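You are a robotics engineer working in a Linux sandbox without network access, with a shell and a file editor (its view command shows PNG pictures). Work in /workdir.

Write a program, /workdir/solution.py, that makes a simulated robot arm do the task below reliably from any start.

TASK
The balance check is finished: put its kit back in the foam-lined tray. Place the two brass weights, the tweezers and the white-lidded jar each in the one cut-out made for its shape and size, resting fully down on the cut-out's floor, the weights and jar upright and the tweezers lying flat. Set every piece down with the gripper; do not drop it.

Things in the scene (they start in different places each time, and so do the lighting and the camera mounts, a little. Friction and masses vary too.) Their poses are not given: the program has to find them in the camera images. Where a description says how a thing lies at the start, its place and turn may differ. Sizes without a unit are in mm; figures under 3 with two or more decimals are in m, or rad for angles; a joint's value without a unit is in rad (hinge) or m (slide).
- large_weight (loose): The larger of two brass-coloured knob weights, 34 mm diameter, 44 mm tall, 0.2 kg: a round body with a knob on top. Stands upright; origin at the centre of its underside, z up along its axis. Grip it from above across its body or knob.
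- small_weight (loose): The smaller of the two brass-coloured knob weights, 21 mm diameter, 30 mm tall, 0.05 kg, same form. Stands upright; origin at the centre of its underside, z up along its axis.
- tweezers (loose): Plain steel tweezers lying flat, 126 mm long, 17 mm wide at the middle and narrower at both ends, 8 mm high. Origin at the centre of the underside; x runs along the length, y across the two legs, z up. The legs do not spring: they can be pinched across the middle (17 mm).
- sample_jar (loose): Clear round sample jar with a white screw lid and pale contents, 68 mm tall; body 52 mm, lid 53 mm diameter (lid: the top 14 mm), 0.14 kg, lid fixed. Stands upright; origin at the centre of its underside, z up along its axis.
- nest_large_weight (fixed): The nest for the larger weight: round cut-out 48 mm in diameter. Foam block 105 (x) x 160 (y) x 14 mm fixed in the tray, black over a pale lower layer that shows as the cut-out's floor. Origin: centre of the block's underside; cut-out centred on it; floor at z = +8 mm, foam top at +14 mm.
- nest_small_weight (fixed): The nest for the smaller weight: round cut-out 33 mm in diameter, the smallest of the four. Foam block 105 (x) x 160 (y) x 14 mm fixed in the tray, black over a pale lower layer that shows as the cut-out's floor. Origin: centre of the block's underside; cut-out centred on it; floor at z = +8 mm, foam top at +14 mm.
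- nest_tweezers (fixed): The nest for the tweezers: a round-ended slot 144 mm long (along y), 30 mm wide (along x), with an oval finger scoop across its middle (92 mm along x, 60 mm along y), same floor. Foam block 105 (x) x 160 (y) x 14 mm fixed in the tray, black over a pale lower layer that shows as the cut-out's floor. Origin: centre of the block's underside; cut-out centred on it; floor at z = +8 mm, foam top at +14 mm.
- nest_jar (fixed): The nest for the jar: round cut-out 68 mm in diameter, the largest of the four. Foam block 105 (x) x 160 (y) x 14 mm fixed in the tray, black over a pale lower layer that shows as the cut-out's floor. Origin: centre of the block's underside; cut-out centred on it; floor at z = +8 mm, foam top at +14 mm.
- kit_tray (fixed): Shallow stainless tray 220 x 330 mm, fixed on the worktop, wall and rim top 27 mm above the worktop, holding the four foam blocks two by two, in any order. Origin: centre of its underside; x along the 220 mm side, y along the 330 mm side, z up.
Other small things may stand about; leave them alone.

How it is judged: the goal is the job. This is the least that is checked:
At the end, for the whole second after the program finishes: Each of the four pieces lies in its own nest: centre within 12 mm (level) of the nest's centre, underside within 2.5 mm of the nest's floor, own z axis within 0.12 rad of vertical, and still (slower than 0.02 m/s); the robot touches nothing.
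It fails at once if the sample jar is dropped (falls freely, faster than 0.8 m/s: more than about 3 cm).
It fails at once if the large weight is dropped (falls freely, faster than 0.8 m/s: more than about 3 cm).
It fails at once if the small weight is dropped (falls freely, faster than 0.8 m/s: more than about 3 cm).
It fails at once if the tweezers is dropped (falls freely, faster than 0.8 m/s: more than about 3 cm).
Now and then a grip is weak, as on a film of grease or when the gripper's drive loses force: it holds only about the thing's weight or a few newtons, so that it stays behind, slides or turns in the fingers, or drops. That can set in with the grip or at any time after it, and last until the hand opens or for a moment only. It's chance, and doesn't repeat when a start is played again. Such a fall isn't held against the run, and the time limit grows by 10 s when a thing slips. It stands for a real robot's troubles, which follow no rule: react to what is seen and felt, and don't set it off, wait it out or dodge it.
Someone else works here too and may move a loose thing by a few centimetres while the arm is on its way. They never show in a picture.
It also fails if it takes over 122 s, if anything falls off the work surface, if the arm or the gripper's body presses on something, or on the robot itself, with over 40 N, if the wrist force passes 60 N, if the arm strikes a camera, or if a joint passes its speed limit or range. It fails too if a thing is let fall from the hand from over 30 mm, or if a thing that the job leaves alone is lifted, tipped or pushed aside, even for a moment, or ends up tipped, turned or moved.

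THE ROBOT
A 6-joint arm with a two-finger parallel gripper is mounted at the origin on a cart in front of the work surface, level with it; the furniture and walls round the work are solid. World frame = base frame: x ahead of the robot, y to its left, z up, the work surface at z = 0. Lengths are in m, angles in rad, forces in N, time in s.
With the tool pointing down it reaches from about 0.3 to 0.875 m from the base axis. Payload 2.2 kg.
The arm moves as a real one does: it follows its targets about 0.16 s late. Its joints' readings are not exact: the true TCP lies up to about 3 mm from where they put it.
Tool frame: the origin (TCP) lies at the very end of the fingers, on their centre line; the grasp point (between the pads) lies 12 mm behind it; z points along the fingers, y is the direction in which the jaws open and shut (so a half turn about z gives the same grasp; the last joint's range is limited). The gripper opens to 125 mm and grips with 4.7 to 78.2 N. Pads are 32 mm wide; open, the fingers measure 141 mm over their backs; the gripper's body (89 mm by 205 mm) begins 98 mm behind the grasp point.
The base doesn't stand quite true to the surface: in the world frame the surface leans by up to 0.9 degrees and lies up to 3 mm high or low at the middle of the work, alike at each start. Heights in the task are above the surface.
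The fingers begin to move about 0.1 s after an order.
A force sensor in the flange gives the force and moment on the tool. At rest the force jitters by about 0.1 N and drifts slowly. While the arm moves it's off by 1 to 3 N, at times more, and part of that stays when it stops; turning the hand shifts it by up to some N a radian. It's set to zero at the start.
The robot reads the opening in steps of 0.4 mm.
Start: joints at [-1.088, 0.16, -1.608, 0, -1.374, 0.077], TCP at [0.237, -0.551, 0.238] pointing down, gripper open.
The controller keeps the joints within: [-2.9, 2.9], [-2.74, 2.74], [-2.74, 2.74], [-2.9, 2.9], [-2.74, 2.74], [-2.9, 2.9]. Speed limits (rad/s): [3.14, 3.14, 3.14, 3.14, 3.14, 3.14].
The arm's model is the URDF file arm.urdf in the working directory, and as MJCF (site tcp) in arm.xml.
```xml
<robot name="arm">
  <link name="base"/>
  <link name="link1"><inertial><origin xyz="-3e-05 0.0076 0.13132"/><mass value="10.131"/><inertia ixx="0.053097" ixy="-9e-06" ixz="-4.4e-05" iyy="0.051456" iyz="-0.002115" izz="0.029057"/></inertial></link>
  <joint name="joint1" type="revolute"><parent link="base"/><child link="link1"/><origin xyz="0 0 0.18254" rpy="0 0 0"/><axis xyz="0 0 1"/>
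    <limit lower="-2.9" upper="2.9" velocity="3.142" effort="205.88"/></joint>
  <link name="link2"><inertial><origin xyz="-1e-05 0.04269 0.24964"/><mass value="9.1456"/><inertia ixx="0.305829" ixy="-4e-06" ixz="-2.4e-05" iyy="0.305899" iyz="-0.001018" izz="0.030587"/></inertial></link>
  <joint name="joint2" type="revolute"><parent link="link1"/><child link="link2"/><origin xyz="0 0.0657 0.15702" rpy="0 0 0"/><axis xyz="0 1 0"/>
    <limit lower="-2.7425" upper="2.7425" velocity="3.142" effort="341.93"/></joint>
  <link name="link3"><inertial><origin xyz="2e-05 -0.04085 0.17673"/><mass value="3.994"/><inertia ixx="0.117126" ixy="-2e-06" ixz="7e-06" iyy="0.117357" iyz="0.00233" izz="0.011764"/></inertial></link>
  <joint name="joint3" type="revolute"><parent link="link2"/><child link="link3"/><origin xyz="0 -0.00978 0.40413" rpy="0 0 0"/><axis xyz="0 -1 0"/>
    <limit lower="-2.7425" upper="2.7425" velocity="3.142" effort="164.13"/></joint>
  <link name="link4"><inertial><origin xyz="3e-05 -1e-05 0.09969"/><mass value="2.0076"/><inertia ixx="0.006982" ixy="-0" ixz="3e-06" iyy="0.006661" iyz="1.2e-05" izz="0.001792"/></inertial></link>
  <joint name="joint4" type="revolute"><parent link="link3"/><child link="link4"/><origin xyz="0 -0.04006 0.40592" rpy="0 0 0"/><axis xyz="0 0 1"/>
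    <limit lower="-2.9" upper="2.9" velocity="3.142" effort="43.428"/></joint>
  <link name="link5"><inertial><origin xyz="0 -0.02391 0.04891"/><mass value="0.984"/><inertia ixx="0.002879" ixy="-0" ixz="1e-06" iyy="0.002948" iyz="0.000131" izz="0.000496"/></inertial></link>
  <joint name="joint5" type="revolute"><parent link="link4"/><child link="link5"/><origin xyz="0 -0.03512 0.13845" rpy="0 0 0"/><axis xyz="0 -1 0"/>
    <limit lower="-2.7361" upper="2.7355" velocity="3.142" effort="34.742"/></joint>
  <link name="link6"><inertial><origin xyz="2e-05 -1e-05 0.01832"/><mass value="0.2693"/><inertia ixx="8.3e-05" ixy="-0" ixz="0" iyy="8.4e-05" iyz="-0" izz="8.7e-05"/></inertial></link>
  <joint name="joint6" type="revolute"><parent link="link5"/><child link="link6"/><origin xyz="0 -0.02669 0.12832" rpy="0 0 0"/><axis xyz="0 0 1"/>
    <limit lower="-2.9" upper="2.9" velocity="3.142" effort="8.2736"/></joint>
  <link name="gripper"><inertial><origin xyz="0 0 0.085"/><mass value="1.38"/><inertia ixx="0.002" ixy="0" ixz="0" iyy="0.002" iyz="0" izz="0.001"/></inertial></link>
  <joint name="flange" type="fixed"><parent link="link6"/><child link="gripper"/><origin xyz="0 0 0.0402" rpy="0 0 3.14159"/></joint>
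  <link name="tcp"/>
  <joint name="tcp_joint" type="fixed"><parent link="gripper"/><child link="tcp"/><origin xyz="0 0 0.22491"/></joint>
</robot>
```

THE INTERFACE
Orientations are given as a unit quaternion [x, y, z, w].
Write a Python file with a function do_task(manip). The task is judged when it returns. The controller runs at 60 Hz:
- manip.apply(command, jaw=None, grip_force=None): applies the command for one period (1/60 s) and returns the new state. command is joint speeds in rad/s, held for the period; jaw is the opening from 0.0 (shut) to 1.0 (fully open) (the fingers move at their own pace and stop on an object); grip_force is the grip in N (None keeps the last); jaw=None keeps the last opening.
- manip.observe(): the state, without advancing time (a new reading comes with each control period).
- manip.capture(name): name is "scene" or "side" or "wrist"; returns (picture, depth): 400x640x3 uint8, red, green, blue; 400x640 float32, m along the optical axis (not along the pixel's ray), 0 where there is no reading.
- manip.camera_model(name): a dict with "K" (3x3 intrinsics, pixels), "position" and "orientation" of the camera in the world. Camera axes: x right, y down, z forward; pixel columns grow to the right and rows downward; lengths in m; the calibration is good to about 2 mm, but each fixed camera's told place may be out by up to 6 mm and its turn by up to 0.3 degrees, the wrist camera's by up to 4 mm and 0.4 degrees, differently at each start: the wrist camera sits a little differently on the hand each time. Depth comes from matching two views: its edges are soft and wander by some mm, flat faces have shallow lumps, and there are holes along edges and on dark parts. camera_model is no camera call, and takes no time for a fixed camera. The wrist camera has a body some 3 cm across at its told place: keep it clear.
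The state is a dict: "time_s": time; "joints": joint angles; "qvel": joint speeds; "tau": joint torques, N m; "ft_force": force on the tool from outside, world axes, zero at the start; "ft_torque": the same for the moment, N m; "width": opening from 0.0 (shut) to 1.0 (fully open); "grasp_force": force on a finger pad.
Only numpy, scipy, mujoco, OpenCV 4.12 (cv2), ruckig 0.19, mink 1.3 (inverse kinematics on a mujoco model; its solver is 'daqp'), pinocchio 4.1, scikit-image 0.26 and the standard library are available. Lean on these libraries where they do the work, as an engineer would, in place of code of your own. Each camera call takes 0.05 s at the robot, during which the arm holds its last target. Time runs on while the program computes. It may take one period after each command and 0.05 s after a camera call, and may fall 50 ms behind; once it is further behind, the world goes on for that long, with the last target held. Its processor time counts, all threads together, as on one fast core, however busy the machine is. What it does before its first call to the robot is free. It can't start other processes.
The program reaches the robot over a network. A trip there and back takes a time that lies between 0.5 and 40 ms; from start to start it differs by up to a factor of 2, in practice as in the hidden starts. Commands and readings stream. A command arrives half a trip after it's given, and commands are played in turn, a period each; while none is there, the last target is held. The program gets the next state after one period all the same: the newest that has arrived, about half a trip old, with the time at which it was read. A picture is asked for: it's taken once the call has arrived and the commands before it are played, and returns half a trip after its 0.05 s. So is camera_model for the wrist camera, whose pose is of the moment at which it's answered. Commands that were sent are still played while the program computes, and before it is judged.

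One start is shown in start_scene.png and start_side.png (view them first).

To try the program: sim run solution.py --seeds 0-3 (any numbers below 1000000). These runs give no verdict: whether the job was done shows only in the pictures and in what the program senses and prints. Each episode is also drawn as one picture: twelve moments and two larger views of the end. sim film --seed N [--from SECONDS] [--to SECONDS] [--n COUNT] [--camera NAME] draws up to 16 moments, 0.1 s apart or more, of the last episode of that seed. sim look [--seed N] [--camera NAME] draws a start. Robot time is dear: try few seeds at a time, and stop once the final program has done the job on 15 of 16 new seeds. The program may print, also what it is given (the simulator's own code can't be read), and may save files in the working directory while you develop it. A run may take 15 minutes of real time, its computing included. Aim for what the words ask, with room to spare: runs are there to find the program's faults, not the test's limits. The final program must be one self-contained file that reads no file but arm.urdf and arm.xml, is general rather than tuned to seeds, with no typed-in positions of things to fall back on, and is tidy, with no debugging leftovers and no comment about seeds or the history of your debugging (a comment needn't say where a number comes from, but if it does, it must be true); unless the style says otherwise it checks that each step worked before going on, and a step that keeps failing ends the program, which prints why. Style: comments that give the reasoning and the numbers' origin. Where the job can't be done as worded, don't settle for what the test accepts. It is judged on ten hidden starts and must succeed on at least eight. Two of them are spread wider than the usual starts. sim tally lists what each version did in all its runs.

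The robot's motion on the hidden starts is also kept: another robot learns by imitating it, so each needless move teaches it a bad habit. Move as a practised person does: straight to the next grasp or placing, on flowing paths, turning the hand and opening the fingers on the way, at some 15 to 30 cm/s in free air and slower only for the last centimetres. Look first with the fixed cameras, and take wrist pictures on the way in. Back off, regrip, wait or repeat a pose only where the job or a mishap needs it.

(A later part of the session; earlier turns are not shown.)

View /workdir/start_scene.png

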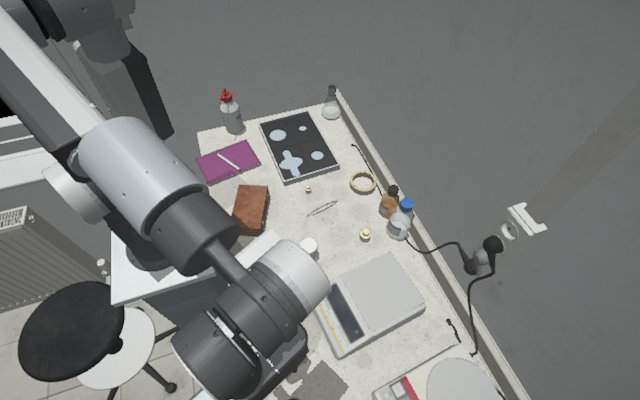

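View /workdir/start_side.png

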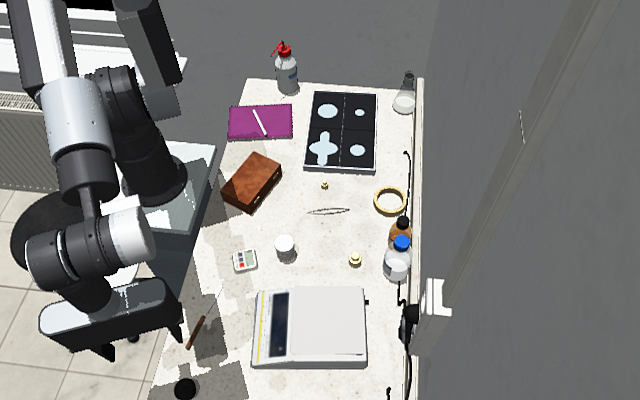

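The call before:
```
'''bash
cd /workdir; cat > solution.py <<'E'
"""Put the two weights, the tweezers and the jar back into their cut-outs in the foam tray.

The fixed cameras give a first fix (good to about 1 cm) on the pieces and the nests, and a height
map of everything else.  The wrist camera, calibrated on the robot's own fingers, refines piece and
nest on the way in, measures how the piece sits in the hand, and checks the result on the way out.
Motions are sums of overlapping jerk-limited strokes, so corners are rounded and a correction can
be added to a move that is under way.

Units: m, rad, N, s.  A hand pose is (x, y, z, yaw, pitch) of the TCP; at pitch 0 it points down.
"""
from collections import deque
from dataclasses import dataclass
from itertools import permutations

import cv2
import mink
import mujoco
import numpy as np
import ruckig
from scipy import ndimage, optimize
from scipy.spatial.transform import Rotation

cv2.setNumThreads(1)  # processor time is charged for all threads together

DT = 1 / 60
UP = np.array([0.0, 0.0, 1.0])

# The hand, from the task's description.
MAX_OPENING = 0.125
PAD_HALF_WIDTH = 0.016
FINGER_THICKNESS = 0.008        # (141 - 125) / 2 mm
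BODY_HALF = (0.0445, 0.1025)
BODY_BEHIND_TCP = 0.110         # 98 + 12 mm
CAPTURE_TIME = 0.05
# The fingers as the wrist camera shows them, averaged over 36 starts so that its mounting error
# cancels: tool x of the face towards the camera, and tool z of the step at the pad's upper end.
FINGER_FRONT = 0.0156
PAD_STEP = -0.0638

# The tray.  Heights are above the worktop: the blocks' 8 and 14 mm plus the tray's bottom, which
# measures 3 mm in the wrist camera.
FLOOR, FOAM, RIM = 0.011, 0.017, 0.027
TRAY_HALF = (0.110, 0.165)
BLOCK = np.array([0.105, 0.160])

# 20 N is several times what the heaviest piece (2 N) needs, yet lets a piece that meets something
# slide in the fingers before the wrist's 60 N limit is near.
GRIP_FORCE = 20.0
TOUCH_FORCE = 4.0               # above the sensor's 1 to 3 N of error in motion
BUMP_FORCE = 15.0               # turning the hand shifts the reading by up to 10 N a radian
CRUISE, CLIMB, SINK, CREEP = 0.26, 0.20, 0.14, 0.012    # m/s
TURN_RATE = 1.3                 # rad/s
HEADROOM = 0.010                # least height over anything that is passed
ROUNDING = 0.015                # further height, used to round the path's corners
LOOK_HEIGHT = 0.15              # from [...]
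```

View /workdir/data/a.png

View /workdir/data/b.png

```text
0 1.13  | 0.92   --      | 0.67 0.90 d  5 | 0.90 0.80 d  9 | 0.65 0.38 d  6 tray (array([8., 6., 6., 5.]), np.float64(0.2))
1 1.14  | 0.88 0.80 d  5 | 0.70 0.81 d  5 | 0.62 0.91 d  6 | 0.67 0.45 d  8 tray (array([7., 6., 5., 7.]), np.float64(-0.2))
2 0.98  | 0.95 0.88 d 15 | 0.89 0.74 d  7 | 0.85 0.81 d 10 | 0.27 0.22 d424 tray (array([ 8., 10.,  9.,  8.]), np.float64(0.0))
3 0.99  | 0.91 0.83 d 10 | 0.72   --      | 0.76 0.84 d 12 | 0.48 0.68 d  3 tray (array([6., 7., 6., 7.]), np.float64(-0.3))
4 1.05  | 0.81 0.68 d  8 | 0.61 0.87 d  4 | 0.81 0.82 d  7 | 0.70 0.58 d  6 tray (array([4., 4., 5., 4.]), np.float64(0.0))
5 1.11  | 0.71 0.94 d  1 | 0.92 0.89 d  6 | 0.83 0.91 d  1 | 0.70 0.57 d  2 tray (array([3., 3., 3., 4.]), np.float64(-0.2))
6 1.08  | 0.79 0.90 d 12 | 0.70 0.91 d  9 | 0.88 0.89 d  8 | 0.75 0.67 d  4 tray (array([8., 6., 7., 7.]), np.float64(-0.3))
7 1.02  | 0.84 0.64 d  6 | 0.86 0.73 d  3 | 0.87   --      | 0.77 0.11 d451 tray (array([3., 2., 2., 3.]), np.float64(0.4))
8 1.05  | 0.84 0.83 d  4 | 0.70   --      | 0.88 0.93 d 13 | 0.36 0.62 d  9 tray (array([8., 7., 6., 8.]), np.float64(0.0))
9 1.00  | 0.85 0.51 d  1 | 0.87 0.94 d  2 | 0.82 0.91 d  5 | 0.71 0.37 d  2 tray (array([4., 3., 4., 3.]), np.float64(0.1))
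10 1.03  | 0.85 0.77 d  6 | 0.72 0.78 d  3 | 0.79 0.88 d  3 | 0.49 0.15 d518 tray (array([6., 7., 6., 7.]), np.float64(0.3))
11 1.07  | 0.74 0.73 d 12 | 0.89   --      | 0.88 0.91 d 11 | 0.63 0.38 d 18 tray (array([12., 12., 12., 13.]), np.float64(0.0))
12 1.07  | 0.66 0.95 d  7 | 0.86   --      | 0.79 0.78 d 10 | 0.71 0.61 d  8 tray (array([8., 8., 8., 7.]), np.float64(0.2))
13 1.03  | 0.86   --      | 0.96 0.94 d  2 | 0.85 0.67 d  7 | 0.65 0.63 d  8 tray (array([8., 7., 8., 7.]), np.float64(0.0))
14 1.11  | 0.96 0.87 d 11 | 0.68   --      | 0.91 0.90 d  8 | 0.69 0.57 d 11 tray (array([10.,  9.,  9., 10.]), np.float64(0.1))
15 1.04  | 0.93 0.75 d  9 | 0.98 0.79 d  9 | 0.87 0.86 d  3 | 0.44 0.14 d394 tray (array([5., 4., 4., 4.]), np.float64(0.1))
16 1.14  | 0.89 0.76 d 13 | 0.86   --      | 0.79 0.86 d  9 | 0.54 0.53 d 14 tray None
17 1.11  | 0.87 0.97 d  9 | 0.69 0.86 d  9 | 0.91 0.84 d  7 | 0.47 0.14 d552 tray (array([ 9.,  8., 10.,  9.]), np.float64(-0.3))
18 1.15  | 0.87 0.85 d  9 | 0.85 0.87 d  9 | 0.78   --      | 0.72 0.56 d  6 tray (array([ 9., 10.,  9.,  9.]), np.float64(0.4))
19 1.04  | 0.69 0.66 d 14 | 0.70 0.84 d 10 | 0.89 0.84 d 11 | 0.64 0.69 d 11 tray (array([10., 10., 10., 10.]), np.float64(-0.0))
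20 1.07  | 0.89 0.86 d  7 | 0.73   --      | 0.73 0.54 d  8 | 0.31 0.15 d555 tray (array([6., 6., 5., 6.]), np.float64(0.3))
21 1.15  | 0.86 0.56 d 16 | 0.83 0.83 d  8 | 0.95 0.91 d  6 | 0.28 0.34 d 11 tray (array([8., 8., 9., 8.]), np.float64(-0.2))
22 1.03  | 0.85 0.92 d  8 | 0.81   --      | 0.92 0.68 d  9 | 0.72 0.62 d  3 tray (array([2., 2., 1., 1.]), np.float64(0.0))
23 1.07  | 0.92 0.96 d  3 | 0.57 0.82 d  3 | 0.78 0.76 d  6 | 0.35 0.12 d384 tray (array([5., 4., 5., 4.]), np.float64(0.2))
24 1.11  | 0.76 0.83 d 17 | 0.77 0.80 d 13 | 0.81 0.80 d 17 | 0.79 0.14 d535 tray (array([12., 13., 13., 13.]), np.float64(-0.2))
25 1.09  | 0.92 0.71 d 13 | 0.63 0.72 d 10 | 0.76   --      | 0.40 0.23 d  4 tray (array([8., 8., 8., 8.]), np.float64(0.1))
26 1.05  | 0.78 0.88 d  7 | 0.57 0.79 d  6 | 0.77 0.70 d 11 | 0.70 0.15 d470 tray (array([6., 6., 6., 6.]), np.float64(-0.1))
27 0.97  | 0.97 0.90 d  3 | 0.67 0.85 d  3 | 0.84 0.91 d  5 | 0.72 0.25 d  6 tray (array([5., 7., 5., 6.]), np.float64(-0.4))
28 1.10  | 0.95 0.95 d  6 | 0.88   --      | 0.94 0.91 d  4 | 0.61 0.40 d  6 tray (array([5., 4., 5., 4.]), np.float64(-0.2))
29 1.09  | 0.78 0.75 d  6 | 0.78 0.91 d  9 | 0.77 0.93 d  6 | 0.48 0.34 d 11 tray (array([10., 11., 10., 10.]), np.float64(0.1))
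30 1.21  | 0.85 0.88 d  1 | 0.82 0.79 d  1 | 0.84 0.89 d  3 | 0.63 0.15 d486 tray (array([5., 5., 5., 5.]), np.float64(-0.1))
31 1.13  | 0.79 0.89 d  8 | 0.93 0.78 d  5 | 0.89   --      | 0.71 0.53 d  6 tray (array([6., 7., 6., 6.]), np.float64(-0.0))
32 0.97  | 0.93 0.92 d 14 | 0.85   --      | 0.92 0.87 d  8 | 0.74 0.48 d  4 tray (array([6., 7., 6., 5.]), np.float64(-0.0))
33 1.14  | 0.87 0.78 d 10 | 0.68 0.96 d 12 | 0.81 0.83 d 11 | 0.70 0.49 d  6 tray (array([6., 7., 6., 6.]), np.float64(0.3))
34 1.17  | 0.77   --      | 0.95 0.98 d  7 | 0.91 0.78 d  7 | 0.58 0.61 d  4 tray (array([6., 7., 6., 6.]), np.float64(-0.3))
35 1.15  | 0.88   --      | 0.75 0.93 d 13 | 0.89 0.87 d 18 | 0.44 0.68 d 12 tray (array([15., 14., 14., 15.]), np.float64(0.0))
```

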